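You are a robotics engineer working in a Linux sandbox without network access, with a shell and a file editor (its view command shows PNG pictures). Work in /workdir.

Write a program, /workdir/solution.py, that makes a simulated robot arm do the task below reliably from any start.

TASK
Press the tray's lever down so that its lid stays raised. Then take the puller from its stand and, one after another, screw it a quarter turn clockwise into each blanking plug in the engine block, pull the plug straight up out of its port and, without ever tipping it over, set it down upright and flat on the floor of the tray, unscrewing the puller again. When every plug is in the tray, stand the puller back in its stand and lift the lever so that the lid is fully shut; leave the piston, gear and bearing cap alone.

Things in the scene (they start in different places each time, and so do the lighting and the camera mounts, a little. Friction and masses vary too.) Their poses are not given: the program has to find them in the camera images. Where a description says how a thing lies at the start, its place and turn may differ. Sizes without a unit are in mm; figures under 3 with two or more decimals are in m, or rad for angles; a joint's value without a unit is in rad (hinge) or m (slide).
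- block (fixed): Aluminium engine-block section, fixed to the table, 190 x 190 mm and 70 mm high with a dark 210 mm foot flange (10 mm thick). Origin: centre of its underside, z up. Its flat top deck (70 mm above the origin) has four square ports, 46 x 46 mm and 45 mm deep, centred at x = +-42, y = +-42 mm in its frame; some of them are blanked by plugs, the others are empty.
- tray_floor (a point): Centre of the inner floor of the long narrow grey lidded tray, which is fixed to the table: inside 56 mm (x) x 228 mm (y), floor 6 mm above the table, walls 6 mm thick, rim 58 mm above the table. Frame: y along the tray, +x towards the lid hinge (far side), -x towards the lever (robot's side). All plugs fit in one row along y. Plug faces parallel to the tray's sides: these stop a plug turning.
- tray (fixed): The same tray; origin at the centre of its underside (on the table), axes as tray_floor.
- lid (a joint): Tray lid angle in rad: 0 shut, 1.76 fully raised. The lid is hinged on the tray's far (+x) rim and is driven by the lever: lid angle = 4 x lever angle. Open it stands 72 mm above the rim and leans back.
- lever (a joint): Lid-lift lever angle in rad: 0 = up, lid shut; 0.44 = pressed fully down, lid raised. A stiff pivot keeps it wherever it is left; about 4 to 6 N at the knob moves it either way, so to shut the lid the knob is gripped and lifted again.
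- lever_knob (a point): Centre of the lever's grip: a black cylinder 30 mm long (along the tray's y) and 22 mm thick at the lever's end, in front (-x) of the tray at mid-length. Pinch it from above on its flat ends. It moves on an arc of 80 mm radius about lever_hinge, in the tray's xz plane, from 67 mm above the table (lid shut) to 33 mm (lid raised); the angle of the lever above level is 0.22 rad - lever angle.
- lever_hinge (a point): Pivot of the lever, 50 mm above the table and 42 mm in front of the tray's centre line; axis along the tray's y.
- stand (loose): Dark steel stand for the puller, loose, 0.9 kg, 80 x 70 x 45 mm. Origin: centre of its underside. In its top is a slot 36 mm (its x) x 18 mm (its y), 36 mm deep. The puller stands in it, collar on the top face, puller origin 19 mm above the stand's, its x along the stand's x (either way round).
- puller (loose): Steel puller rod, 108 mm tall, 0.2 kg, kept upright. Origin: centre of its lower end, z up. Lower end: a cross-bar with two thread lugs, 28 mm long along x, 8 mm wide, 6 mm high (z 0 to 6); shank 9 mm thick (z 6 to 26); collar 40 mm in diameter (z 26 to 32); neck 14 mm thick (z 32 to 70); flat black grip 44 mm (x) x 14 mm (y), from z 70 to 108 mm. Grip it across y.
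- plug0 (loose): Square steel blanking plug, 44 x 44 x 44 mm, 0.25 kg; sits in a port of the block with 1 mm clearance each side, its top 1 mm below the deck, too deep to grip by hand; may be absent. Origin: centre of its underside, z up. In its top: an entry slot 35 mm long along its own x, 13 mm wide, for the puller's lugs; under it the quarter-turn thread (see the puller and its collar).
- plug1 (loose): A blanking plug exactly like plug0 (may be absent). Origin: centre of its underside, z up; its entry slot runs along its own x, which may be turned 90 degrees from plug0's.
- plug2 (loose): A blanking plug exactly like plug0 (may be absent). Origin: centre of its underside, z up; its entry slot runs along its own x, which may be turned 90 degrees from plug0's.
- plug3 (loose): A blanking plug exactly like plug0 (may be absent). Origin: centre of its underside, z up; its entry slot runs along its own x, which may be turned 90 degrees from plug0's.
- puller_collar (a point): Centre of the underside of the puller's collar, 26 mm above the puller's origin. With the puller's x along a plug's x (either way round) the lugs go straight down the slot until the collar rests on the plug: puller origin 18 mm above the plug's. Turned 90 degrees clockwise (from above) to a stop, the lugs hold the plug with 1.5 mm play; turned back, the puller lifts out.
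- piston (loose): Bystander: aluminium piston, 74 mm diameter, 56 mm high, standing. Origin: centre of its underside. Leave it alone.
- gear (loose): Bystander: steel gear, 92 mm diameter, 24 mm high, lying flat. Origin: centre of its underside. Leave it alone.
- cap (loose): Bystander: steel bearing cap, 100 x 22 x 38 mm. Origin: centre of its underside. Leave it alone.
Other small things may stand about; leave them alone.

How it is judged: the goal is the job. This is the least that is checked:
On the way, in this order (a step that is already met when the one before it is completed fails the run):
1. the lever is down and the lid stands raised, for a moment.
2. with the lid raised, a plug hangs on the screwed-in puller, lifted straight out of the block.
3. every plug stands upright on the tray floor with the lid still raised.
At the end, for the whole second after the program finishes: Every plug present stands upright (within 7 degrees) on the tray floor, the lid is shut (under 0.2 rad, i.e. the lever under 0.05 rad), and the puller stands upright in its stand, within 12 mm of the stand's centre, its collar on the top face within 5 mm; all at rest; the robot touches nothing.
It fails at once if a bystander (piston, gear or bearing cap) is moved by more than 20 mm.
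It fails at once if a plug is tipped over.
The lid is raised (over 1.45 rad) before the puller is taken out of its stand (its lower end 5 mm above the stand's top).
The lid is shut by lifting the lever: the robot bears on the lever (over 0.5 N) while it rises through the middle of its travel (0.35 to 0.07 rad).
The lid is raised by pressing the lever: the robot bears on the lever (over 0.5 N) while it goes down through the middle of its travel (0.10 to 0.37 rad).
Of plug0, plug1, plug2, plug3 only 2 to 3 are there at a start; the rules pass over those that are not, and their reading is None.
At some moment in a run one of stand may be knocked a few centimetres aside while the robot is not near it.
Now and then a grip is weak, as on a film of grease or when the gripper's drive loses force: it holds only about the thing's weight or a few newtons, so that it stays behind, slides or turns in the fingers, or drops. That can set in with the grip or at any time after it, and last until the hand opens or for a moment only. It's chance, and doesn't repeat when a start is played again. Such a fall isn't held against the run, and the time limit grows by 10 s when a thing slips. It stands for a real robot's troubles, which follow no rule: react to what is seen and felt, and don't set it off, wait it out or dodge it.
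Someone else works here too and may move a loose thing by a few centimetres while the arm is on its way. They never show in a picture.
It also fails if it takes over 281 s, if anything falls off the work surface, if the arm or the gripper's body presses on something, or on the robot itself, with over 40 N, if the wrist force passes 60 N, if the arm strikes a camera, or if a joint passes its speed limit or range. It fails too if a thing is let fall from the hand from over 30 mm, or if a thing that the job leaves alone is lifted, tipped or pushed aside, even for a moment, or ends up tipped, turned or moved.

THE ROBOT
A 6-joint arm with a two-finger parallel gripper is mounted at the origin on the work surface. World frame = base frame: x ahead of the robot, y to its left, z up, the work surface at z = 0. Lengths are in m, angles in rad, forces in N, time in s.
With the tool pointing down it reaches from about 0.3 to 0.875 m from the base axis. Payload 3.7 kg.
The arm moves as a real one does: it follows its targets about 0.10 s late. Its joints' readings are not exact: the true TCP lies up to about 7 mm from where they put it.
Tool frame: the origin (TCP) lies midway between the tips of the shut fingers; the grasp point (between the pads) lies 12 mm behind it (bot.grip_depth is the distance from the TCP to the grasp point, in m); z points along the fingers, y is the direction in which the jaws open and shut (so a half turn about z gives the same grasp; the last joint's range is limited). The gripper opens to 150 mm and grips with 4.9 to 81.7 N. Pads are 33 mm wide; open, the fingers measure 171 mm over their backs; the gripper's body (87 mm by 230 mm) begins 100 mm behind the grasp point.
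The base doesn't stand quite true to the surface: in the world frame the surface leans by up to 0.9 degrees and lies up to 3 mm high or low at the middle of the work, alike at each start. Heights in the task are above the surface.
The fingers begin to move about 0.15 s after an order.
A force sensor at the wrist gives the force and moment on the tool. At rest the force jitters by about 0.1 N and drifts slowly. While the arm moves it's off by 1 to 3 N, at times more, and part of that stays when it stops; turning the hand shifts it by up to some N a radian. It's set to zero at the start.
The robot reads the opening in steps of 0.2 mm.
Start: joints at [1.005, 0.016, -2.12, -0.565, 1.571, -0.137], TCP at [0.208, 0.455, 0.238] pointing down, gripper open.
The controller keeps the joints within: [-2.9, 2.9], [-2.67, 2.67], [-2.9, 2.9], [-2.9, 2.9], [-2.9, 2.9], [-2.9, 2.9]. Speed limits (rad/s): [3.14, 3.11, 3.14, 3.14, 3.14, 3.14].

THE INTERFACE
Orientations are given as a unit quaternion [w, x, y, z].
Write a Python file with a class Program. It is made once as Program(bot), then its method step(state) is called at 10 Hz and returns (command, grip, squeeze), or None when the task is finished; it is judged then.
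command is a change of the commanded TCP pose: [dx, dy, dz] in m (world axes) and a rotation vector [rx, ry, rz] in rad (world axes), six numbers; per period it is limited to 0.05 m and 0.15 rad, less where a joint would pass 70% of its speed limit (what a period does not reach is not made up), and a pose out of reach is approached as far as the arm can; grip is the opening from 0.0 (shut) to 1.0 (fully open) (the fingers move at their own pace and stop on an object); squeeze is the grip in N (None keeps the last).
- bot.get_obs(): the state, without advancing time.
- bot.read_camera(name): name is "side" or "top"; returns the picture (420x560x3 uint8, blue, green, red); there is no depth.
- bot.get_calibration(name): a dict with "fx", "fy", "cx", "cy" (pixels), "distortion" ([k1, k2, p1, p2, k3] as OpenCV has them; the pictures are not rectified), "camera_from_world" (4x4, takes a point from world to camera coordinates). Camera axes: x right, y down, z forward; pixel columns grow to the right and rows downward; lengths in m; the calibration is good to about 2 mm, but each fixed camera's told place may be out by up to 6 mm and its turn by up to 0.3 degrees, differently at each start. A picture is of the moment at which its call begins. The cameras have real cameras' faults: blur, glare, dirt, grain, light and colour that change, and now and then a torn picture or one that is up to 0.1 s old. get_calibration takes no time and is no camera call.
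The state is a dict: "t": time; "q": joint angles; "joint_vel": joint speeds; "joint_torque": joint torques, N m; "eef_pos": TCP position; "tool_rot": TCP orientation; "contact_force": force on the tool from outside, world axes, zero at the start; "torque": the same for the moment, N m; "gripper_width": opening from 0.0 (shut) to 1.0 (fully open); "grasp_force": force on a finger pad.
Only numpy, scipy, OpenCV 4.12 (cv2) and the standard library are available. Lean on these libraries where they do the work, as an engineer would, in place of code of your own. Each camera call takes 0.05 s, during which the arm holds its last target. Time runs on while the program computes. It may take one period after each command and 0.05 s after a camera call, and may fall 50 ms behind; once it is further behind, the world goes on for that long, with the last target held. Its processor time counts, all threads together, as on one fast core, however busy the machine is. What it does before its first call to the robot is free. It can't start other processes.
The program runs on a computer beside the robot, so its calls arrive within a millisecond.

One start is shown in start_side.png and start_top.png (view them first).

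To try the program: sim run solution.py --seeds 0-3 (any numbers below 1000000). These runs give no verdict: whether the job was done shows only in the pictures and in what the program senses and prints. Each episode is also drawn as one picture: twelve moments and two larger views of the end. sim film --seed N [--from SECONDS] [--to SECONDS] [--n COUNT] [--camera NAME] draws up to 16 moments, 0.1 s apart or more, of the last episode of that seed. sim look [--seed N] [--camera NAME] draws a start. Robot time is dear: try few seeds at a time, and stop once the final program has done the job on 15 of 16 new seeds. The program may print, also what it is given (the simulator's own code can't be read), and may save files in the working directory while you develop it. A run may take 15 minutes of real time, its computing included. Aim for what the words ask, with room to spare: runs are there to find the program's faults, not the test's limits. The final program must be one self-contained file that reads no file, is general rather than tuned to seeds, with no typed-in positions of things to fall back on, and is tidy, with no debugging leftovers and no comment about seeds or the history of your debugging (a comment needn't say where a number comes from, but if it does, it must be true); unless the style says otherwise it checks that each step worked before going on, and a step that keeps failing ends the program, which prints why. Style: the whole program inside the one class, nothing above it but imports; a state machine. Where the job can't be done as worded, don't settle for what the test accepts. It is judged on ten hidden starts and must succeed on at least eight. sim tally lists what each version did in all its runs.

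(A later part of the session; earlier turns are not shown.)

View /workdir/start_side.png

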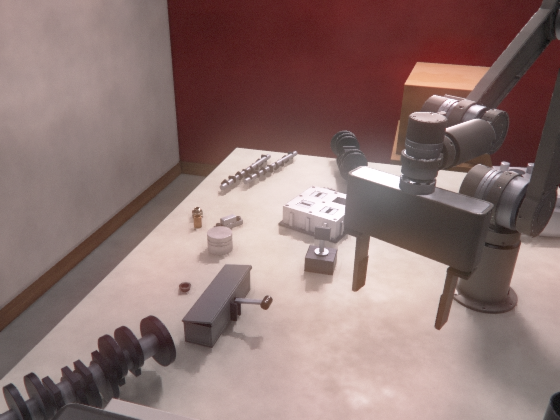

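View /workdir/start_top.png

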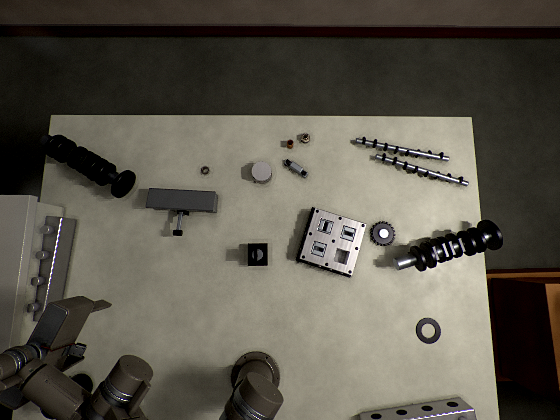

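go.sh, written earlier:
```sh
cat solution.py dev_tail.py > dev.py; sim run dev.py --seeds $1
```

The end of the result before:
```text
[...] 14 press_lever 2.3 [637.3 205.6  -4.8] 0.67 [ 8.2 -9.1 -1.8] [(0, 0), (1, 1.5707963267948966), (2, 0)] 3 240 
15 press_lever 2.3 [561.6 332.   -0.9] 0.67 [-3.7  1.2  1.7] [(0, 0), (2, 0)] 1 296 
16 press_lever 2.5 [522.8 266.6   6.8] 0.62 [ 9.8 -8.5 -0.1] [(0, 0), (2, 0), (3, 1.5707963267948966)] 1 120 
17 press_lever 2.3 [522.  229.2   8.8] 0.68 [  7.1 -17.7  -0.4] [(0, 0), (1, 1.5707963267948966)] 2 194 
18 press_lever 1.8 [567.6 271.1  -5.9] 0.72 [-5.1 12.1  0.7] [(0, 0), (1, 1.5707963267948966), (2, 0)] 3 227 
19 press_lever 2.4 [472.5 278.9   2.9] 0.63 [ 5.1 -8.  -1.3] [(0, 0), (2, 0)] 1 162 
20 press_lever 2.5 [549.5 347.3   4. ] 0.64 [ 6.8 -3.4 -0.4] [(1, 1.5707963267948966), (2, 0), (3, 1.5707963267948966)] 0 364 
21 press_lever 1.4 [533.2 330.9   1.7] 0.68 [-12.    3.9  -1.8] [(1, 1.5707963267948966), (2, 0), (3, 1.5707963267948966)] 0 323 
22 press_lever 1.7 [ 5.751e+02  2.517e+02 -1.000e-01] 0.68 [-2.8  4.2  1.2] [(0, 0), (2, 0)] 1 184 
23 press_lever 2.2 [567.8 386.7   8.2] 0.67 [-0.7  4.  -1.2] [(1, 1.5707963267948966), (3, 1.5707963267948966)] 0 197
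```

```bash
cd /workdir; time sh go.sh 1; cat > show.py <<'E'
import pickle,sys,glob,numpy as np
np.set_printoptions(suppress=True,linewidth=200,precision=2)
f=sorted(glob.glob('logs/*%s*'%(sys.argv[1] if sys.argv[1]!='-' else '')))[-1]
D=pickle.load(open(f,'rb'))
if len(sys.argv)==2:
    for o in D['out']: print('%.1f'%o[0],*o[1:])
else:
    for l in D['log'][::int(sys.argv[4]) if len(sys.argv)>4 else 1]:
        if float(sys.argv[2])<=l['t']<=float(sys.argv[3]): print('%.1f'%l['t'],l['state'][:8],(l['pos']*1000).round(1),((l['aim']-l['pos'])*1000).round(1),'%.1f'%np.degrees(l['yaw']),l['f'].round(1),l['contact_force'].round(1),'tz %.2f w %.1f g %.1f'%(l['torque'][2],l['gripper_width']*150,l['grasp_force']))
E
python3 show.py -
```

```text
seed 1: ran (161.38 s, 1.08 s of it while the program computed)
  peaks (forces smoothed over 0.04 s; joint_speed as a share of its limit): {'wrist_N': 26.11, 'joint_speed': 0.47}; upsets: ['stand knocked at 39.9 s']
  printed:
       0.0 see block 0.80 [ 636.9 -246.6    6.1]
       0.0 see tray 0.67 [484.4 294.8   6.4]
       0.0 see puller 0.72 [ 5.717e+02 -1.000e-01  2.410e+01]
       1.0 side puller 0.60 [-1.1 -7.8 -1.1]
       1.0 -> press_lever
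       10.6 -> gauge_tray
       23.6 -> take_puller
       24.7 see puller 0.72 [571.5   0.   25. ]
       30.9 side puller 0.53 [ 1.  -0.2 -0.2]
       38.8 -> gauge_block
       66.2 e=-1.5
       66.2 -> screw_in
       77.0 twist -101.5
       77.3 -> pull_plug
       80.5 -> set_down
       93.8 -> unscrew
       96.6 twist 88.3
       98.8 -> screw_in
       112.8 twist -101.5
       113.1 -> pull_plug
       116.3 -> set_down
       129.2 -> unscrew
       132.0 twist 88.3
       134.2 -> return_puller
       135.2 see stand 0.79 [549.  -28.8  23.8]
       144.2 -> shut_lid
       146.4 see puller 0.74 [550.  -29.2  23.5]
    Done: 2 plugs in the tray, puller in its stand, lid shut
       160.1 -> None
       160.1 log 17992199399_14027 anch {'tray': [0.6, -10.9], 'block': [1.1, -4.4]} z [np.float64(-4.1), np.float64(-2.0), np.float64(-1.6)] trayyaw -0.38
seed 1 drawn, picture: /workdir/pics/film_28_1.png
1 run
6.9 press_lever [365.1 281.5  29.5] [365.1 281.7  71. ]
10.6 press_lever [365.1 281.5  29.5] [362.5 281.5  39.5]
17.4 gauge_tray [492.7 220.2  41.9] None
19.1 gauge_tray [456.9 216.3  41.9] [474.6 218.3  42.9]
21.4 gauge_tray [446.3 366.   41.9] [459.  367.   42.7]
23.2 gauge_tray [460.2 412.8  41.9] [464.4 379.8  41.9]
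30.6 take_puller [572.1 -10.8 108.9] [573.  -10.8 125. ]
33.7 take_puller [572.1 -10.8  43. ] None
37.2 take_puller [571.9 -10.5  21. ] None
38.8 take_puller [571.9 -10.5  49. ] None
46.3 gauge_block [ 637.5 -257.5   56. ] [ 638.1 -257.6   68.4]
50.2 gauge_block [ 600.2 -303.7   56.4] None
52.6 gauge_block [ 632.5 -300.2   56.4] [ 620.6 -301.7   56.1]
54.6 gauge_block [ 579.5 -305.9   56.4] [ 582.3 -305.3   57.1]
56.7 gauge_block [ 603.9 -326.4   56.4] [ 602.2 -308.    56.5]
58.8 gauge_block [ 599.5 -285.8   56.4] [ 599.9 -289.5   56.9]
63.6 gauge_block [ 604.4 -331.1   56.4] [ 603.2 -316.3   56.3]
65.6 gauge_block [ 598.4 -275.2   56.4] [ 598.6 -278.2   57. ]
71.2 screw_in [ 674.7 -205.    59.4] None
73.5 screw_in [ 674.7 -205.    36.4] [ 675.1 -205.1   41.6]
77.9 pull_plug [ 673.4 -205.8   45.9] None
80.5 pull_plug [ 673.6 -205.8   93.9] None
93.8 set_down [481.3 318.7  12.9] [482.3 319.3  20.9]
97.2 unscrew [481.2 318.8  25.2] None
98.8 unscrew [481.2 318.8  53.2] None
106.9 screw_in [ 591.2 -214.2   59.4] None
109.3 screw_in [ 591.2 -214.2   36.4] [ 592.1 -214.5   41.3]
113.7 pull_plug [ 591.  -214.3   45.6] None
116.3 pull_plug [ 591.  -214.3   93.6] None
129.2 set_down [488.6 249.1  12.9] [489.8 249.7  21.2]
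132.6 unscrew [488.5 249.2  25.5] None
134.2 unscrew [488.5 249.2  53.5] None
141.6 return_puller [549.9 -36.1  33. ] None
143.8 return_puller [549.9 -36.1  12. ] [551.  -36.1  17. ]
152.5 shut_lid [365.6 271.4  21.5] None
158.8 shut_lid [365.8 271.   64.4] [366.  271.4  59.8]

real	4m6.972s
user	0m0.083s
sys	0m0.021s
```

View /workdir/pics/film_28_1.png

```bash
cd /workdir; python3 show.py - 72.8 81; echo; python3 show.py - 92.5 99.5; echo;python3 show.py - 34 39.5 2
```

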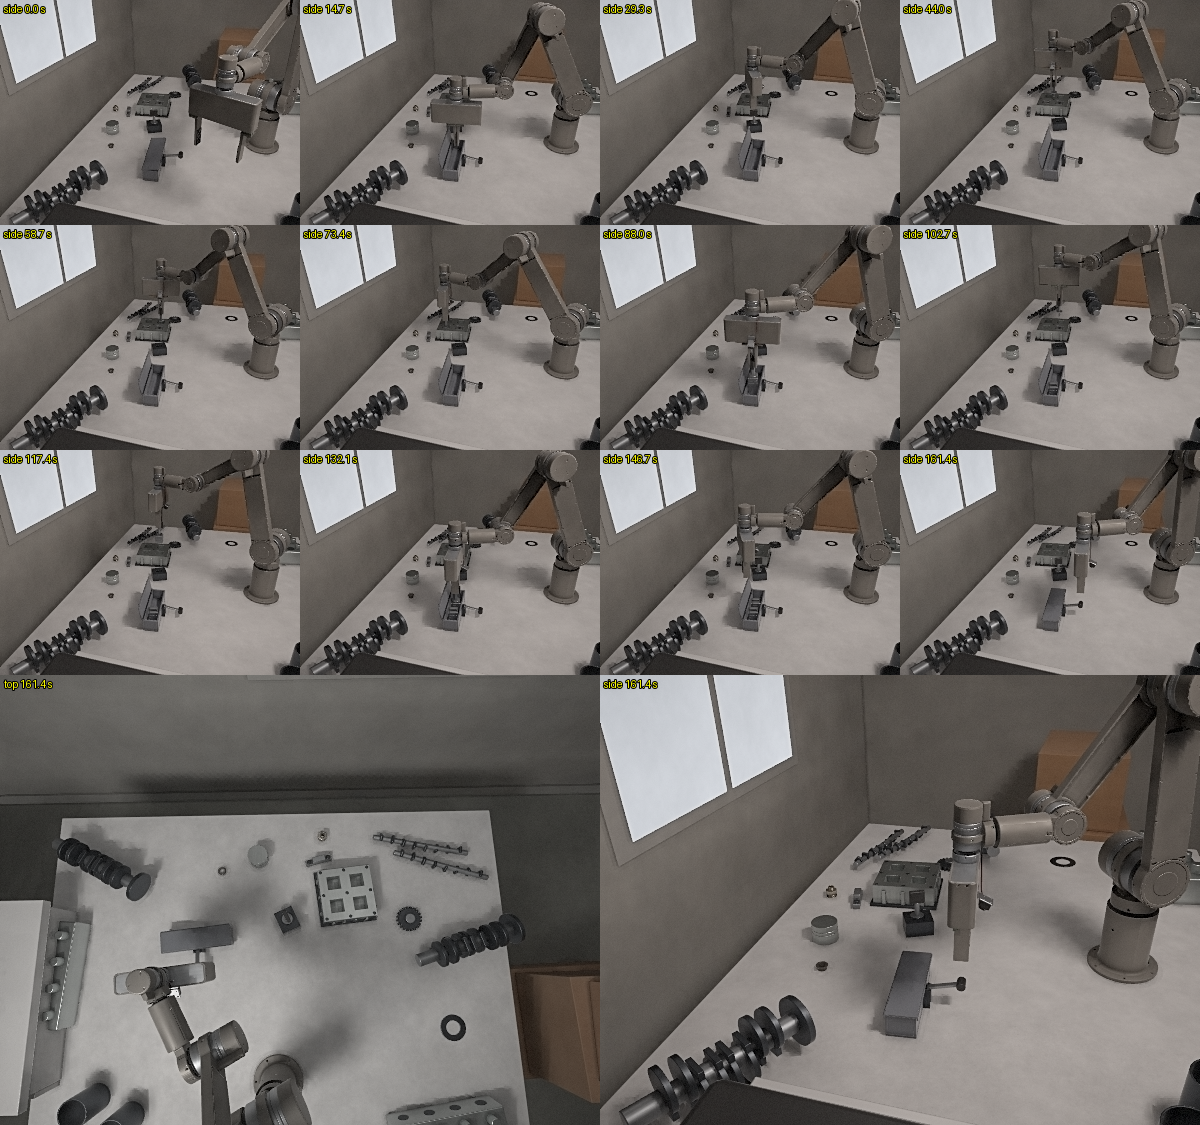

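```text
72.9 screw_in [ 674.7 -204.9   43.6] [-0.1 -0.1 -2.2] 6.3 [0.  0.  0.4] [-0.2 -0.3 -1.5] tz -0.01 w 13.8 g 45.0
73.0 screw_in [ 674.7 -204.9   42.6] [-0.1 -0.1 -2.2] 6.3 [-0. -0. -0.] [-0.2 -0.4 -1.9] tz -0.00 w 13.8 g 45.0
73.1 screw_in [ 674.8 -204.9   41.6] [-0.1 -0.1 -1.2] 6.3 [-0.6  0.1  4.3] [-1.3 -0.1  2.4] tz 0.01 w 13.8 g 45.0
73.2 screw_in [ 675.1 -205.1   41.6] [-0.5  0.   0.3] 6.3 [-3.3  1.4  6.6] [-3.8  1.2  4.7] tz 0.02 w 13.8 g 45.0
73.3 screw_in [ 675.1 -205.1   41.6] [-0.5  0.   0.3] 6.3 [-3.4  1.4  7.1] [-3.7  1.1  5.2] tz 0.01 w 13.8 g 45.0
73.4 screw_in [ 675.  -205.    41.6] [-0.4 -0.   0.3] 6.3 [-0.2  0.3  5.4] [-0.4 -0.   3.5] tz -0.01 w 13.8 g 45.0
73.5 screw_in [ 675.  -205.    41.6] [-0.2 -0.   0.3] 1.7 [ 1.3 -0.1  4. ] [ 1.1 -0.4  2.1] tz -0.02 w 13.8 g 45.0
73.6 screw_in [ 674.8 -205.    41.6] [-0.1 -0.1  0.3] -2.9 [-0.7 -0.7  5.2] [-1.5 -0.8  3.3] tz 0.03 w 13.8 g 45.0
73.7 screw_in [ 674.6 -204.9   41.6] [-0.  -0.2  0.3] -7.5 [-1.5 -0.5  5.4] [-2.2 -0.7  3.4] tz 0.04 w 13.8 g 45.0
73.8 screw_in [ 674.6 -204.8   41.6] [-0.1 -0.3  0.3] -12.1 [-1.6 -0.5  5.1] [-2.4 -1.3  3.2] tz 0.04 w 13.8 g 45.0
73.9 screw_in [ 674.6 -204.8   41.6] [-0.1 -0.3  0.3] -16.6 [-1.4 -0.4  5. ] [-1.9 -0.6  3. ] tz 0.03 w 13.8 g 45.0
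74.0 screw_in [ 674.5 -204.9   41.6] [-0.2 -0.3  0.3] -21.2 [-1.4 -0.5  4.2] [-2.2  0.2  2.3] tz 0.03 w 13.8 g 45.0
74.1 screw_in [ 674.5 -204.9   41.6] [-0.2 -0.3  0.3] -25.8 [-1.3 -0.5  3.7] [-2.5 -1.   1.8] tz 0.03 w 13.8 g 45.0
74.2 screw_in [ 674.5 -204.9   41.6] [-0.3 -0.3  0.3] -30.4 [-1.2 -0.5  2.9] [-1.9 -1.1  1. ] tz 0.01 w 13.8 g 45.0
74.3 screw_in [ 674.5 -205.    41.6] [-0.3 -0.3  0.3] -35.0 [-1.  -0.5  2.4] [-1.  -0.2  0.5] tz 0.02 w 13.8 g 45.0
74.4 screw_in [ 674.5 -205.    41.6] [-0.3 -0.3  0.3] -39.6 [-1.  -0.6  1.8] [-2.6  0.2 -0.1] tz 0.01 w 13.8 g 45.0
74.5 screw_in [ 674.4 -205.    41.6] [-0.3 -0.3  0.3] -44.1 [-1.  -0.6  2.8] [-2.6 -0.7  0.9] tz 0.02 w 13.8 g 45.0
74.6 screw_in [ 674.3 -205.1   41.6] [-0.3 -0.3  0.3] -48.7 [-1.  -0.6  2.3] [-1.9 -1.3  0.4] tz 0.01 w 13.8 g 45.0
74.7 screw_in [ 674.3 -205.1   41.6] [-0.3 -0.3  0.3] -53.3 [-1.1 -0.6  2.5] [-1.5 -0.3  0.6] tz 0.02 w 13.8 g 45.0
74.8 screw_in [ 674.2 -205.1   41.6] [-0.3 -0.3  0.3] -57.9 [-1.1 -0.6  3.3] [-2.1  0.   1.4] tz 0.02 w 13.8 g 45.0
74.9 screw_in [ 674.1 -205.2   41.6] [-0.3 -0.3  0.3] -62.5 [-1.1 -0.7  2.8] [-1.5  0.   0.9] tz 0.02 w 13.8 g 45.0
75.0 screw_in [ 674.  -205.2   41.6] [-0.2 -0.3  0.3] -67.1 [-1.1 -0.6  3.5] [-2.4  0.5  1.6] tz 0.01 w 13.8 g 45.0
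75.1 screw_in [ 674.  -205.2   41.6] [-0.2 -0.3  0.3] -71.6 [-1.2 -0.6  3.5] [-2.2 -0.6  1.6] tz 0.02 w 13.8 g 45.0
75.2 screw_in [ 673.9 -205.3   41.6] [-0.2 -0.3  0.3] -76.2 [-1.2 -0.7  3.4] [-1.5  0.1  1.5] tz 0.02 w 13.8 g 45.0
75.3 screw_in [ 673.8 -205.3   41.6] [-0.2 -0.3  0.3] -77.7 [-1.2 -0.6  4.4] [-1.5 -0.1  2.5] tz 0.01 w 13.8 g 45.0
75.4 screw_in [ 673.7 -205.3   41.6] [-0.2 -0.3  0.3] -79.1 [-1.1 -0.7  3. ] [-2.1 -0.3  1.1] tz 0.01 w 13.8 g 45.0
75.5 screw_in [ 673.6 -205.4   41.6] [-0.1 -0.3  0.3] -80.5 [-1.1 -0.7  4. ] [-1.6 -0.2  2.1] tz 0.02 w 13.8 g 45.0
75.6 screw_in [ 673.5 -205.4   41.6] [-0.  -0.3  0.3] -82.0 [-0.5 -0.8  2.9] [-1.1  0.   1. ] tz 0.01 w 13.8 g 45.0
75.7 screw_in [ 673.3 -205.4   41.6] [ 0.1 -0.3  0.3] -83.4 [-0.6 -0.6  2.2] [-0.8  0.2  0.3] tz 0.01 w 13.8 g 45.0
75.8 screw_in [ 673.2 -205.4   41.6] [ 0.2 -0.3  0.3] -84.8 [-0.6 -0.5  2. ] [-1.   0.6  0.1] tz 0.01 w 13.8 g 45.0
75.9 screw_in [ 673.2 -205.4   41.6] [ 0.2 -0.4  0.2] -86.2 [-0.4 -0.3  0.8] [-0.9  0.9 -1.1] tz -0.01 w 13.8 g 45.0
76.0 screw_in [ 673.2 -205.3   41.6] [ 0.2 -0.5  0.2] -87.7 [-0.1 -0.1 -0.1] [-0.6  1.  -2. ] tz -0.01 w 13.8 g 45.0
76.1 screw_in [ 673.2 -205.3   41.7] [ 0.1 -0.5  0.2] -89.1 [-0.1 -0.1 -0.4] [-1.   0.4 -2.4] tz -0.01 w 13.8 g 45.0
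76.2 screw_in [ 673.3 -205.4   41.9] [ 0.1 -0.4 -0. ] -90.5 [-0.1 -0.1  0.2] [-0.8  0.8 -1.7] tz -0.02 w 13.8 g 45.0
76.3 screw_in [ 673.4 -205.4   42. ] [-0.  -0.3 -0.2] -92.0 [-0.1 -0.1 -0. ] [-1.   0.8 -1.9] tz -0.01 w 13.8 g 45.0
76.4 screw_in [ 673.5 -205.5   42.1] [-0.1 -0.3 -0.3] -93.4 [-0.1 -0.1 -0.5] [-0.8  0.6 -2.4] tz -0.02 w 13.8 g 45.0
76.5 screw_in [ 673.6 -205.5   42.2] [-0.2 -0.2 -0.4] -94.8 [ 0.7 -0.1 -0.6] [-0.2  0.5 -2.5] tz 0.00 w 13.8 g 45.0
76.6 screw_in [ 673.6 -205.5   42.3] [-0.2 -0.2 -0.4] -95.2 [ 0.7 -0.2 -0.2] [-0.   0.8 -2.1] tz -0.01 w 13.8 g 45.0
76.7 screw_in [ 673.6 -205.5   42.3] [-0.2 -0.2 -0.4] -95.2 [ 0.7 -0.3 -0.1] [-0.2  0.6 -2. ] tz -0.01 w 13.8 g 45.0
76.8 screw_in [ 673.6 -205.5   42.3] [-0.2 -0.2 -0.4] -95.2 [ 0.7 -0.4 -0.3] [ 0.2  0.6 -2.2] tz 0.00 w 13.8 g 45.0
76.9 screw_in [ 673.6 -205.5   42.3] [-0.2 -0.2 -0.4] -95.2 [ 0.7 -0.3 -0.1] [ 0.2  0.5 -2. ] tz -0.00 w 13.8 g 45.0
77.0 screw_in [ 673.6 -205.5   42.3] [-0.2 -0.2 -0.4] -92.9 [ 0.7 -0.2 -0.4] [ 0.2  0.3 -2.3] tz 0.01 w 13.8 g 45.0
77.1 screw_in [ 673.6 -205.5   42.3] [-0.2 -0.2 -0.4] -92.9 [0.2 0.1 0.2] [-0.6  0.8 -1.8] tz -0.02 w 13.8 g 45.0
77.2 screw_in [ 673.5 -205.6   42.3] [-0.1 -0.1 -0.4] -92.9 [-0.1 -0.   0.3] [-0.7  0.7 -1.6] tz -0.02 w 13.8 g 45.0
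77.3 pull_plu [ 673.5 -205.6   42.3] [-0.1 -0.1  0.6] -92.9 [-0.1 -0.1 -0.1] [-0.7  0.7 -2. ] tz -0.03 w 13.8 g 45.0
77.4 pull_plu [ 673.5 -205.6   42.3] [-0.1 -0.1  1.5] -92.9 [-0.1 -0.  -0.3] [-0.6  1.  -2.2] tz -0.02 w 13.8 g 45.0
77.5 pull_plu [ 673.2 -205.6   42.8] [ 0.2 -0.2  2. ] -92.9 [ 0.5 -0.1 -0.5] [-0.2  0.7 -2.5] tz -0.00 w 13.8 g 45.0
77.6 pull_plu [ 672.8 -205.4   43.4] [ 0.7 -0.4  2.5] -92.9 [ 1.5  0.2 -3.7] [ 0.6  0.9 -5.6] tz 0.02 w 13.8 g 45.0
77.7 pull_plu [ 673.  -205.5   44.5] [ 0.6 -0.3  1.4] -92.9 [ 0.5  0.  -2.6] [-0.2  0.3 -4.5] tz -0.01 w 13.8 g 45.0
77.8 pull_plu [ 673.2 -205.6   45.7] [ 0.3 -0.2  0.2] -92.9 [-0.1 -0.  -2.8] [-0.9  0.3 -4.7] tz -0.02 w 13.8 g 45.0
77.9 pull_plu [ 673.5 -205.7   46.1] [ 0.1 -0.1  1.8] -92.9 [-0.1 -0.  -2.8] [-0.7  0.6 -4.7] tz -0.02 w 13.8 g 45.0
78.0 pull_plu [ 673.3 -205.6   46.2] [ 0.3 -0.2  3.7] -92.9 [-0.1 -0.  -2.7] [-0.8  0.8 -4.6] tz -0.01 w 13.8 g 45.0
78.1 pull_plu [ 673.3 -205.6   47.9] [ 0.3 -0.1  4. ] -92.9 [-0.1 -0.1 -2.7] [-1.3  1.  -4.6] tz -0.02 w 13.8 g 45.0
78.2 pull_plu [ 673.6 -205.8   50.5] [-0.1 -0.   3.4] -92.9 [-0.1 -0.1 -3.3] [-0.8  0.7 -5.2] tz -0.01 w 13.8 g 45.0
78.3 pull_plu [ 673.7 -205.8   52.7] [-0.1  0.   3.2] -92.9 [-0.1 -0.1 -2.8] [-0.3  0.9 -4.7] tz -0.02 w 13.8 g 45.0
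78.4 pull_plu [ 673.6 -205.7   54.6] [-0.1 -0.   3.3] -92.9 [-0.1 -0.1 -2.4] [-1.   0.8 -4.4] tz -0.01 w 13.8 g 45.0
78.5 pull_plu [ 673.6 -205.7   56.5] [-0.  -0.   3.3] -92.9 [-0.1 -0.1 -2.1] [-0.6  0.5 -4. ] tz -0.01 w 13.8 g 45.0
78.6 pull_plu [ 673.6 -205.7   58.5] [-0.  -0.   3.4] -92.9 [-0.1 -0.  -2.4] [-0.7  1.2 -4.3] tz -0.02 w 13.8 g 45.0
78.7 pull_plu [ 673.6 -205.7   60.5] [-0.  -0.   3.4] -92.9 [-0.1 -0.1 -2.4] [-0.5  0.9 -4.3] tz -0.02 w 13.8 g 45.0
78.8 pull_plu [ 673.6 -205.7   62.5] [-0.  -0.   3.4] -92.9 [-0.1 -0.1 -3. ] [-0.8  1.  -4.9] tz -0.02 w 13.8 g 45.0
78.9 pull_plu [ 673.6 -205.7   64.5] [-0.  -0.   3.4] -92.9 [-0.1 -0.1 -2.2] [-0.8  0.5 -4.1] tz -0.02 w 13.8 g 45.0
79.0 pull_plu [ 673.6 -205.7   66.5] [-0.  -0.   3.4] -92.9 [-0.1 -0.1 -2.2] [-0.6  0.6 -4.1] tz -0.02 w 13.8 g 45.0
79.1 pull_plu [ 673.6 -205.7   68.5] [-0.  -0.   3.4] -92.9 [-0.1 -0.1 -2.5] [-0.6  0.8 -4.4] tz -0.02 w 13.8 g 45.0
79.2 pull_plu [ 673.6 -205.7   70.5] [-0.  -0.   3.4] -92.9 [-0.1 -0.1 -2.6] [-0.5  0.1 -4.5] tz -0.01 w 13.8 g 45.0
79.3 pull_plu [ 673.6 -205.7   72.5] [-0.  -0.   3.4] -92.9 [-0.1 -0.  -2.5] [-0.9  0.9 -4.4] tz -0.01 w 13.8 g 45.0
79.4 pull_plu [ 673.6 -205.7   74.5] [-0.  -0.   3.4] -92.9 [-0.1 -0.1 -2.6] [-0.8  0.5 -4.5] tz -0.02 w 13.8 g 45.0
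79.5 pull_plu [ 673.6 -205.7   76.5] [-0.  -0.   3.4] -92.9 [-0.1 -0.1 -2.4] [-0.7  0.9 -4.3] tz -0.02 w 13.8 g 45.0
79.6 pull_plu [ 673.6 -205.7   78.5] [-0.  -0.   3.4] -92.9 [-0.1 -0.1 -2.3] [-0.8  0.9 -4.2] tz -0.02 w 13.8 g 45.0
79.7 pull_plu [ 673.6 -205.7   80.5] [-0.  -0.   3.4] -92.9 [-0.1 -0.1 -2.3] [-0.3  0.8 -4.2] tz -0.02 w 13.8 g 45.0
79.8 pull_plu [ 673.6 -205.7   82.5] [-0.  -0.   3.4] -92.9 [-0.1 -0.  -2.2] [-0.3  0.3 -4.2] tz -0.01 w 13.8 g 45.0
79.9 pull_plu [ 673.6 -205.7   84.5] [-0.  -0.   3.4] -92.9 [-0.1 -0.1 -2.3] [-0.9  0.4 -4.2] tz -0.02 w 13.8 g 45.0
80.0 pull_plu [ 673.6 -205.7   86.5] [-0.  -0.   3.4] -92.9 [-0.1 -0.1 -2.6] [-0.9  0.7 -4.5] tz -0.02 w 13.8 g 45.0
80.1 pull_plu [ 673.6 -205.7   88.5] [-0.  -0.   3.4] -92.9 [-0.1 -0.1 -2.7] [-0.9  0.8 -4.6] tz -0.02 w 13.8 g 45.0
80.2 pull_plu [ 673.6 -205.7   90.5] [-0.  -0.   3.4] -92.9 [-0.1 -0.  -2.6] [-0.4  1.1 -4.5] tz -0.01 w 13.8 g 45.0
80.3 pull_plu [ 673.6 -205.7   92.5] [-0.  -0.   1.4] -92.9 [-0.1 -0.1 -2.5] [-0.8  1.1 -4.4] tz -0.02 w 13.8 g 45.0
80.4 pull_plu [ 673.8 -205.8   94.3] [-0.2  0.1 -0.4] -92.9 [-0.1 -0.1 -2.2] [-0.4  1.  -4.1] tz -0.02 w 13.8 g 45.0
80.5 set_down [ 673.8 -205.7   94.6] [-0.2 -0.   2.9] -92.9 [-0.2 -0.  -2.6] [-0.9  0.9 -4.5] tz -0.00 w 13.8 g 45.0
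80.6 set_down [ 673.4 -205.5   94.6] [ 0.2 -0.3 12.8] -92.9 [-0.1 -0.1 -3.1] [-0.6  0.6 -5. ] tz -0.01 w 13.8 g 45.0
80.7 set_down [ 672.7 -205.2   98. ] [ 0.8 -0.5 23.9] -92.9 [-0.2 -0.  -4.3] [-1.6  0.  -6.2] tz -0.02 w 13.8 g 45.0
80.8 set_down [ 673.  -205.3  108.7] [ 0.6 -0.4 29.3] -92.9 [-0.1 -0.1 -3.9] [-1.5  0.6 -5.8] tz -0.01 w 13.8 g 45.0
80.9 set_down [ 673.6 -205.6  124.3] [-0.  -0.2 28.1] -92.9 [-0.1 -0.1 -4.7] [-0.3  0.7 -6.6] tz -0.01 w 13.8 g 45.0
81.0 set_down [ 674.  -205.8  140.9] [-0.5  0.  21.5] -92.9 [-0.1 -0.1 -2.3] [-1.2  0.2 -4.2] tz -0.02 w 13.8 g 45.0

92.6 set_down [481.4 318.9  28.1] [-0.1 -0.1 -2.2] -84.0 [-0. -0. -0.] [-0.6  0.3 -4.3] tz -0.01 w 13.8 g 45.0
92.7 set_down [481.4 318.9  27.1] [-0.1 -0.1 -2.2] -84.0 [-0.   0.  -0.3] [-0.8  0.3 -4.6] tz -0.01 w 13.8 g 45.0
92.8 set_down [481.4 318.9  26.1] [-0.1 -0.1 -2.2] -84.0 [-0.  -0.  -0.3] [-0.6  0.6 -4.5] tz -0.02 w 13.8 g 45.0
92.9 set_down [481.4 318.9  25.1] [-0.1 -0.1 -2.2] -84.0 [-0. -0. -0.] [-0.4  0.6 -4.3] tz -0.02 w 13.8 g 45.0
93.0 set_down [481.4 318.9  24.1] [-0.1 -0.1 -2.2] -84.0 [-0.1 -0.   0. ] [-0.7  0.7 -4.2] tz -0.01 w 13.8 g 45.0
93.1 set_down [481.4 318.9  23.1] [-0.1 -0.1 -2.2] -84.0 [-0.  -0.  -0.1] [-0.7  0.7 -4.3] tz -0.01 w 13.8 g 45.0
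93.2 set_down [481.6 319.   22.3] [-0.3 -0.2 -2.4] -84.0 [ 0.  -0.1  2.1] [-0.3  0.2 -2.2] tz -0.01 w 13.8 g 45.0
93.3 set_down [481.9 319.1  21.7] [-0.6 -0.4 -2.7] -84.0 [-0.   0.   2.4] [-0.6  0.6 -1.9] tz -0.01 w 13.8 g 45.0
93.4 set_down [482.1 319.2  21. ] [-0.8 -0.5 -2.1] -84.0 [-5.5 -3.1 13.6] [-6.2 -2.1  9.3] tz -0.05 w 13.8 g 45.1
93.5 set_down [482.3 319.3  20.9] [-1.  -0.6  0.3] -84.0 [-7.3 -4.1 18.1] [-8.2 -3.4 13.8] tz -0.05 w 13.8 g 45.1
93.6 set_down [482.3 319.3  21. ] [-1.  -0.6  0.3] -84.0 [-5.2 -3.1 13.9] [-5.9 -2.5  9.6] tz -0.04 w 13.8 g 45.1
93.7 set_down [481.7 319.   21. ] [-0.4 -0.3  0.2] -84.0 [0.7 0.4 4.5] [-0.3  0.9  0.2] tz -0.01 w 13.8 g 45.0
93.8 unscrew [481.5 318.9  21. ] [-0.1 -0.2  0.2] -79.4 [0.9 0.5 4.1] [ 0.3  1.4 -0.2] tz -0.01 w 13.8 g 45.0
93.9 unscrew [481.3 318.9  21. ] [ 0.  -0.2  0.2] -74.8 [-0.4  0.7  5.1] [-1.3  2.1  0.8] tz -0.03 w 13.8 g 45.0
94.0 unscrew [481.2 319.   21. ] [ 0.1 -0.2  0.2] -70.3 [-1.1  0.6  5.6] [-2.2  0.6  1.3] tz -0.04 w 13.8 g 45.0
94.1 unscrew [481.1 319.   21. ] [ 0.2 -0.1  0.2] -65.7 [-0.8  0.4  4.4] [-1.4  0.5  0.2] tz -0.03 w 13.8 g 45.0
94.2 unscrew [481.  318.9  21. ] [ 0.2 -0.1  0.2] -61.1 [-0.5  0.3  4.4] [-0.8  0.7  0.1] tz -0.02 w 13.8 g 45.0
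94.3 unscrew [480.9 318.9  21. ] [ 0.3 -0.   0.2] -56.5 [-0.2  0.1  2.7] [-1.   0.6 -1.6] tz -0.01 w 13.8 g 45.0
94.4 unscrew [480.8 318.9  21.1] [ 0.4 -0.   0.1] -51.9 [-0.   0.   2.4] [-1.2 -0.1 -1.8] tz -0.01 w 13.8 g 45.0
94.5 unscrew [480.9 318.9  21.2] [ 0.4 -0.   0. ] -47.3 [-0.   0.   3.1] [-1.3  0.1 -1.2] tz -0.01 w 13.8 g 45.0
94.6 unscrew [480.9 318.8  21.3] [ 0.3 -0.  -0.1] -42.8 [0.  0.  2.2] [-1.1 -0.2 -2. ] tz -0.01 w 13.8 g 45.0
94.7 unscrew [481.  318.8  21.4] [ 0.3  0.  -0.2] -38.2 [0.  0.  2.2] [-1.  1. -2.] tz -0.02 w 13.8 g 45.0
94.8 unscrew [481.  318.8  21.5] [ 0.2  0.  -0.3] -33.6 [0.  0.  2.1] [-0.6  0.8 -2.1] tz -0.01 w 13.8 g 45.0
94.9 unscrew [481.1 318.8  21.6] [ 0.2  0.  -0.4] -29.0 [0. 0. 2.] [ 0.4  0.2 -2.3] tz -0.01 w 13.8 g 45.0
95.0 unscrew [481.1 318.9  21.7] [ 0.2 -0.  -0.5] -24.4 [0.  0.1 2.6] [-0.2  0.2 -1.7] tz 0.00 w 13.8 g 45.0
95.1 unscrew [481.1 318.9  21.8] [ 0.1 -0.  -0.6] -19.8 [0.  0.1 2.1] [ 0.2 -0.  -2.2] tz -0.00 w 13.8 g 45.0
95.2 unscrew [481.1 318.9  21.9] [ 0.1 -0.  -0.6] -15.2 [0.  0.  1.6] [-0.3  0.4 -2.6] tz -0.00 w 13.8 g 45.0
95.3 unscrew [481.1 318.9  21.8] [ 0.1 -0.  -0.6] -10.7 [0.  0.1 1.6] [-0.6  0.1 -2.7] tz -0.01 w 13.8 g 45.0
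95.4 unscrew [481.1 318.8  21.8] [ 0.1  0.  -0.6] -6.1 [0.  0.1 2.3] [-0.9 -0.2 -2. ] tz -0.01 w 13.8 g 45.0
95.5 unscrew [481.1 318.8  21.8] [ 0.1  0.  -0.6] -4.7 [0.1 0.1 1.5] [-0.7  0.2 -2.8] tz -0.00 w 13.8 g 45.0
95.6 unscrew [481.1 318.8  21.8] [ 0.1  0.  -0.6] -3.2 [0.1 0.1 1.6] [ 0.1  0.  -2.7] tz -0.01 w 13.8 g 45.0
95.7 unscrew [481.1 318.8  21.8] [ 0.1  0.  -0.6] -1.8 [0.  0.1 2. ] [-0.1 -0.2 -2.3] tz -0.00 w 13.8 g 45.0
95.8 unscrew [481.1 318.9  21.7] [ 0.1 -0.  -0.5] -0.4 [0.  0.1 2.3] [-0.8 -0.4 -2. ] tz -0.01 w 13.8 g 45.0
95.9 unscrew [481.2 318.9  21.7] [ 0.  -0.1 -0.4] 1.1 [0.  0.1 1.6] [-0.1 -0.4 -2.6] tz -0.00 w 13.8 g 45.0
96.0 unscrew [481.3 319.   21.6] [-0.  -0.1 -0.4] 2.5 [0.  0.1 2.2] [ 0.   0.  -2.1] tz -0.00 w 13.8 g 45.0
96.1 unscrew [481.3 319.   21.6] [-0.  -0.1 -0.3] 3.9 [0.  0.1 2.2] [-0.5 -0.2 -2.1] tz -0.01 w 13.8 g 45.0
96.2 unscrew [481.3 319.   21.6] [-0.1 -0.2 -0.3] 4.3 [0.1 0.  1.9] [-0.6 -0.1 -2.4] tz -0.01 w 13.8 g 45.0
96.3 unscrew [481.3 319.   21.5] [-0.1 -0.2 -0.3] 4.3 [0.  0.1 1.9] [-0.7 -0.1 -2.4] tz -0.01 w 13.8 g 45.0
96.4 unscrew [481.3 319.   21.5] [-0.1 -0.2 -0.3] 4.3 [0.1 0.1 2.3] [-0.7 -0.4 -2. ] tz -0.01 w 13.8 g 45.0
96.5 unscrew [481.3 319.   21.5] [-0.1 -0.2 -0.3] 4.3 [0.  0.1 2.3] [-0.6 -0.1 -1.9] tz -0.00 w 13.8 g 45.0
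96.6 unscrew [481.3 319.   21.6] [-0.1 -0.2  0.7] 4.3 [0.1 0.1 2.4] [-0.4 -0.1 -1.8] tz 0.00 w 13.8 g 45.0
96.7 unscrew [481.2 318.9  21.4] [ 0.  -0.1  1.8] 4.3 [0.1 0.1 2.5] [-0.5 -0.2 -1.7] tz -0.01 w 13.8 g 45.0
96.8 unscrew [480.9 318.8  21.5] [0.3 0.1 2.8] 4.3 [0.1 0.1 2.2] [-0.7 -0.3 -2.1] tz -0.00 w 13.8 g 45.0
96.9 unscrew [481.  318.8  22.7] [0.2 0.  2.5] 4.3 [0.1 0.1 2.5] [-0.7 -0.3 -1.8] tz 0.00 w 13.8 g 45.0
97.0 unscrew [481.2 318.9  24.2] [ 0.  -0.1  1. ] 4.3 [0.1 0.1 2.4] [-1.2 -0.2 -1.9] tz -0.00 w 13.8 g 45.0
97.1 unscrew [481.4 319.   25.4] [-0.1 -0.2 -0.2] 4.3 [0.1 0.1 2.3] [-0.5 -0.2 -2. ] tz -0.01 w 13.8 g 45.0
97.2 unscrew [481.4 319.   25.6] [-0.2 -0.2  1.6] 4.3 [0.1 0.1 2.5] [-0.3 -0.2 -1.8] tz 0.00 w 13.8 g 45.0
97.3 unscrew [481.1 318.9  25.7] [ 0.1 -0.   3.5] 4.3 [0.1 0.1 1.8] [-0.7 -0.2 -2.5] tz -0.01 w 13.8 g 45.0
97.4 unscrew [481.1 318.9  27.4] [ 0.2 -0.   3.9] 4.3 [0.  0.1 2.2] [-1.   0.2 -2.1] tz -0.00 w 13.8 g 45.0
97.5 unscrew [481.4 319.   29.9] [-0.1 -0.2  3.3] 4.3 [0.1 0.1 2.2] [-0.2  0.1 -2.1] tz -0.00 w 13.8 g 45.0
97.6 unscrew [481.4 319.   32. ] [-0.2 -0.2  3.2] 4.3 [0.1 0.1 2.8] [-0.4 -0.1 -1.5] tz 0.00 w 13.8 g 45.0
97.7 unscrew [481.4 319.   34. ] [-0.1 -0.2  3.3] 4.3 [0.  0.1 2.1] [-0.5 -0.4 -2.2] tz 0.00 w 13.8 g 45.0
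97.8 unscrew [481.3 319.   35.9] [-0.1 -0.2  3.3] 4.3 [0.1 0.1 2.2] [-0.8  0.1 -2. ] tz 0.01 w 13.8 g 45.0
97.9 unscrew [481.3 319.   37.9] [-0.1 -0.1  3.4] 4.3 [0.1 0.1 1.8] [-0.2  0.3 -2.5] tz -0.01 w 13.8 g 45.0
98.0 unscrew [481.3 319.   39.9] [-0.1 -0.1  3.4] 4.3 [0.  0.1 1.9] [ 0.1  0.2 -2.3] tz -0.00 w 13.8 g 45.0
98.1 unscrew [481.3 319.   41.8] [-0.1 -0.1  3.4] 4.3 [0.1 0.1 2.1] [-0.5 -0.2 -2.2] tz 0.00 w 13.8 g 45.0
98.2 unscrew [481.3 319.   43.8] [-0.1 -0.1  3.4] 4.3 [0.  0.1 2.3] [-0.1 -0.  -2. ] tz -0.01 w 13.8 g 45.0
98.3 unscrew [481.3 319.   45.9] [-0.1 -0.1  3.4] 4.3 [0.  0.1 2.5] [-0.4 -0.3 -1.8] tz -0.01 w 13.8 g 45.0
98.4 unscrew [481.3 319.   47.9] [-0.1 -0.1  3.4] 4.3 [0.  0.1 2.4] [-0.5 -0.1 -1.9] tz 0.00 w 13.8 g 45.0
98.5 unscrew [481.3 319.   49.8] [-0.1 -0.1  3.4] 4.3 [0.  0.1 2.2] [-0.3 -0.2 -2.1] tz -0.01 w 13.8 g 45.0
98.6 unscrew [481.3 319.   51.8] [-0.1 -0.1  1.4] 4.3 [0.  0.1 2.3] [ 0.3 -0.1 -1.9] tz 0.00 w 13.8 g 45.0
98.7 unscrew [481.5 319.1  53.6] [-0.3 -0.2 -0.4] 4.3 [0.  0.1 2.5] [-0.2 -0.3 -1.8] tz 0.00 w 13.8 g 45.0
98.8 screw_in [481.5 319.1  53.9] [-0.3 -0.2  2.9] 4.3 [0.  0.1 2.4] [-0.5 -0.3 -1.9] tz -0.01 w 13.8 g 45.0
98.9 screw_in [481.  318.8  53.9] [ 0.2  0.  13.2] 4.3 [0.  0.1 1.3] [-0.4 -0.5 -3. ] tz -0.00 w 13.8 g 45.0
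99.0 screw_in [480.3 318.5  57.5] [ 0.9  0.4 25. ] 4.3 [-0.   0.1  1.2] [-0.9  0.2 -3. ] tz -0.00 w 13.8 g 45.0
99.1 screw_in [480.5 318.6  68.4] [ 0.7  0.3 32.2] 4.3 [0.  0.1 1.5] [-0.6 -0.6 -2.8] tz 0.00 w 13.8 g 45.0
99.2 screw_in [481.  318.8  84.6] [ 0.3  0.  34.1] 4.3 [0.1 0.1 1.5] [-1.  -1.  -2.8] tz 0.01 w 13.8 g 45.0
99.3 screw_in [481.4 319.  103.3] [-0.1 -0.2 30.8] 4.3 [0.  0.1 2.7] [-1.4 -1.2 -1.6] tz -0.00 w 13.8 g 45.0
99.4 screw_in [481.8 319.2 121.7] [-0.5 -0.4 22.7] 4.3 [0.  0.1 2.9] [-2.2 -0.5 -1.3] tz -0.01 w 13.8 g 45.0
99.5 screw_in [482.1 319.4 137. ] [-0.9 -0.5 11. ] 4.3 [0.  0.1 2.5] [ 0.5  0.5 -1.8] tz 0.00 w 13.8 g 45.0

34.1 take_pul [571.8 -10.7  25. ] [ 0.3 -0.2 -8. ] 25.0 [ 0.  -0.  -0.3] [-0.1 -0.9 -0.1] tz -0.00 w 40.0 g 0.0
34.3 take_pul [571.4 -10.6  16.2] [ 0.6 -0.2  0.8] 25.0 [-0.   0.  -0.3] [-0.6 -0.1 -0.2] tz 0.01 w 40.0 g 0.0
34.5 take_pul [571.8 -10.7  16.5] [ 0.3 -0.2  0.5] 25.0 [-0.   0.   0.1] [-0.5 -0.4  0.3] tz -0.00 w 40.0 g 0.0
34.7 take_pul [572.  -10.7  17. ] [ 0.1 -0.2 -0. ] 25.0 [ 0.   0.  -0.1] [-0.6 -0.2  0.3] tz -0.00 w 40.0 g 0.0
34.9 take_pul [572.  -10.7  17.2] [ 0.1 -0.1 -0.2] 25.0 [-0.   0.  -0.3] [-0.3 -0.2  0. ] tz -0.00 w 33.8 g 0.0
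35.1 take_pul [572.  -10.7  17.2] [ 0.  -0.1 -0.2] 25.0 [ 0. -0.  0.] [-0.1 -0.2  0.4] tz -0.00 w 26.9 g 0.0
35.3 take_pul [572.  -10.7  17.2] [ 0.  -0.1 -0.2] 25.0 [-0.4  0.2  0.1] [-1.  -0.1  0.4] tz -0.01 w 22.8 g 0.3
35.5 take_pul [572.  -10.6  17.2] [-0.  -0.1 -0.2] 25.0 [-0.4  0.9  1. ] [-1.2  1.   1.3] tz -0.00 w 18.9 g 0.6
35.7 take_pul [572.  -10.6  17.3] [-0.1 -0.  -0.3] 25.0 [-0.4  0.8 -0.7] [-0.8  1.2 -0.3] tz -0.01 w 14.8 g 0.5
35.9 take_pul [572.  -10.6  17.3] [-0.1  0.  -0.3] 25.0 [-0.2  0.7 -2.3] [-0.8  0.6 -1.9] tz -0.01 w 14.0 g 6.0
36.1 take_pul [572.  -10.6  17.3] [-0.1  0.1 -0.3] 25.0 [-0.2  0.7 -2.4] [-0.7  0.7 -2. ] tz 0.00 w 14.0 g 6.0
36.3 take_pul [572.  -10.6  17.3] [-0.1  0.1 -0.3] 25.0 [-0.1  0.4 -2.5] [-0.7  0.2 -2.2] tz 0.00 w 13.8 g 45.0
36.5 take_pul [572.  -10.5  17.3] [-0.1  0.  -0.3] 25.0 [-0.1  0.1 -2.3] [-0.7 -0.1 -2. ] tz -0.00 w 13.8 g 45.0
36.7 take_pul [572.1 -10.5  17.4] [-0.1 -0.   1.5] 25.0 [-0.1  0.2 -2.3] [-0.5 -0.1 -1.9] tz 0.00 w 13.8 g 45.0
36.9 take_pul [572.  -10.4  19.5] [-0.1 -0.   1.5] 25.0 [-0.   0.  -2.4] [-0.2 -0.3 -2.1] tz -0.00 w 13.8 g 45.0
37.1 take_pul [572.1 -10.5  21.4] [-0.2 -0.  -0.4] 25.0 [-0.1  0.3 -2.5] [-0.5  0.2 -2.1] tz -0.00 w 13.8 g 45.0
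37.3 take_pul [571.9 -10.4  21.6] [ 0.1 -0.1  3.4] 25.0 [ 0.   0.  -2.6] [-0.7  0.  -2.2] tz -0.00 w 13.8 g 45.0
37.5 take_pul [572.1 -10.4  25.7] [-0.2 -0.1  3.3] 25.0 [ 0.   0.  -2.2] [-0.2 -0.1 -1.8] tz -0.00 w 13.8 g 45.0
37.7 take_pul [572.1 -10.4  29.7] [-0.1 -0.1  3.3] 25.0 [ 0.   0.  -2.6] [-0.2  0.  -2.2] tz -0.00 w 13.8 g 45.0
37.9 take_pul [572.  -10.4  33.6] [-0.1 -0.1  3.3] 25.0 [-0.   0.  -2.6] [-0.4 -0.4 -2.2] tz 0.01 w 13.8 g 45.0
38.1 take_pul [572.  -10.4  37.6] [-0.1 -0.1  3.4] 25.0 [ 0.   0.  -2.9] [-0.7  0.2 -2.6] tz -0.00 w 13.8 g 45.0
38.3 take_pul [572.  -10.3  41.6] [-0.1 -0.1  3.4] 25.0 [ 0.   0.  -2.6] [ 0.1 -0.1 -2.2] tz -0.00 w 13.8 g 45.0
38.5 take_pul [572.  -10.4  45.6] [-0.1 -0.1  3.4] 25.0 [ 0.   0.  -2.5] [-0.5  0.2 -2.1] tz 0.00 w 13.8 g 45.0
38.7 take_pul [572.2 -10.4  49.4] [-0.3 -0.1 -0.4] 25.0 [ 0.   0.  -2.2] [-0.2  0.1 -1.8] tz 0.01 w 13.8 g 45.0
38.9 gauge_bl [571.7 -10.3  49.7] [ 0.3 -0.2 13.8] 25.0 [-0.   0.  -3.6] [-0.3  0.  -3.2] tz -0.01 w 13.8 g 45.0
39.1 gauge_bl [571.  -10.2  64.8] [ 0.9 -0.3 33.7] 25.0 [ 0. -0. -4.] [-1.   0.4 -3.6] tz -0.00 w 13.8 g 45.0
39.3 gauge_bl [572.  -10.4 101.2] [-0.1 -0.1 32.3] 25.0 [ 0.   0.  -2.1] [-1.1  0.1 -1.7] tz -0.01 w 13.8 g 45.0
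39.5 gauge_bl [572.9 -10.5 136.4] [-1.  -0.  11.5] 25.0 [ 0.  0. -2.] [-0.4  1.5 -1.6] tz -0.00 w 13.8 g 45.0
```

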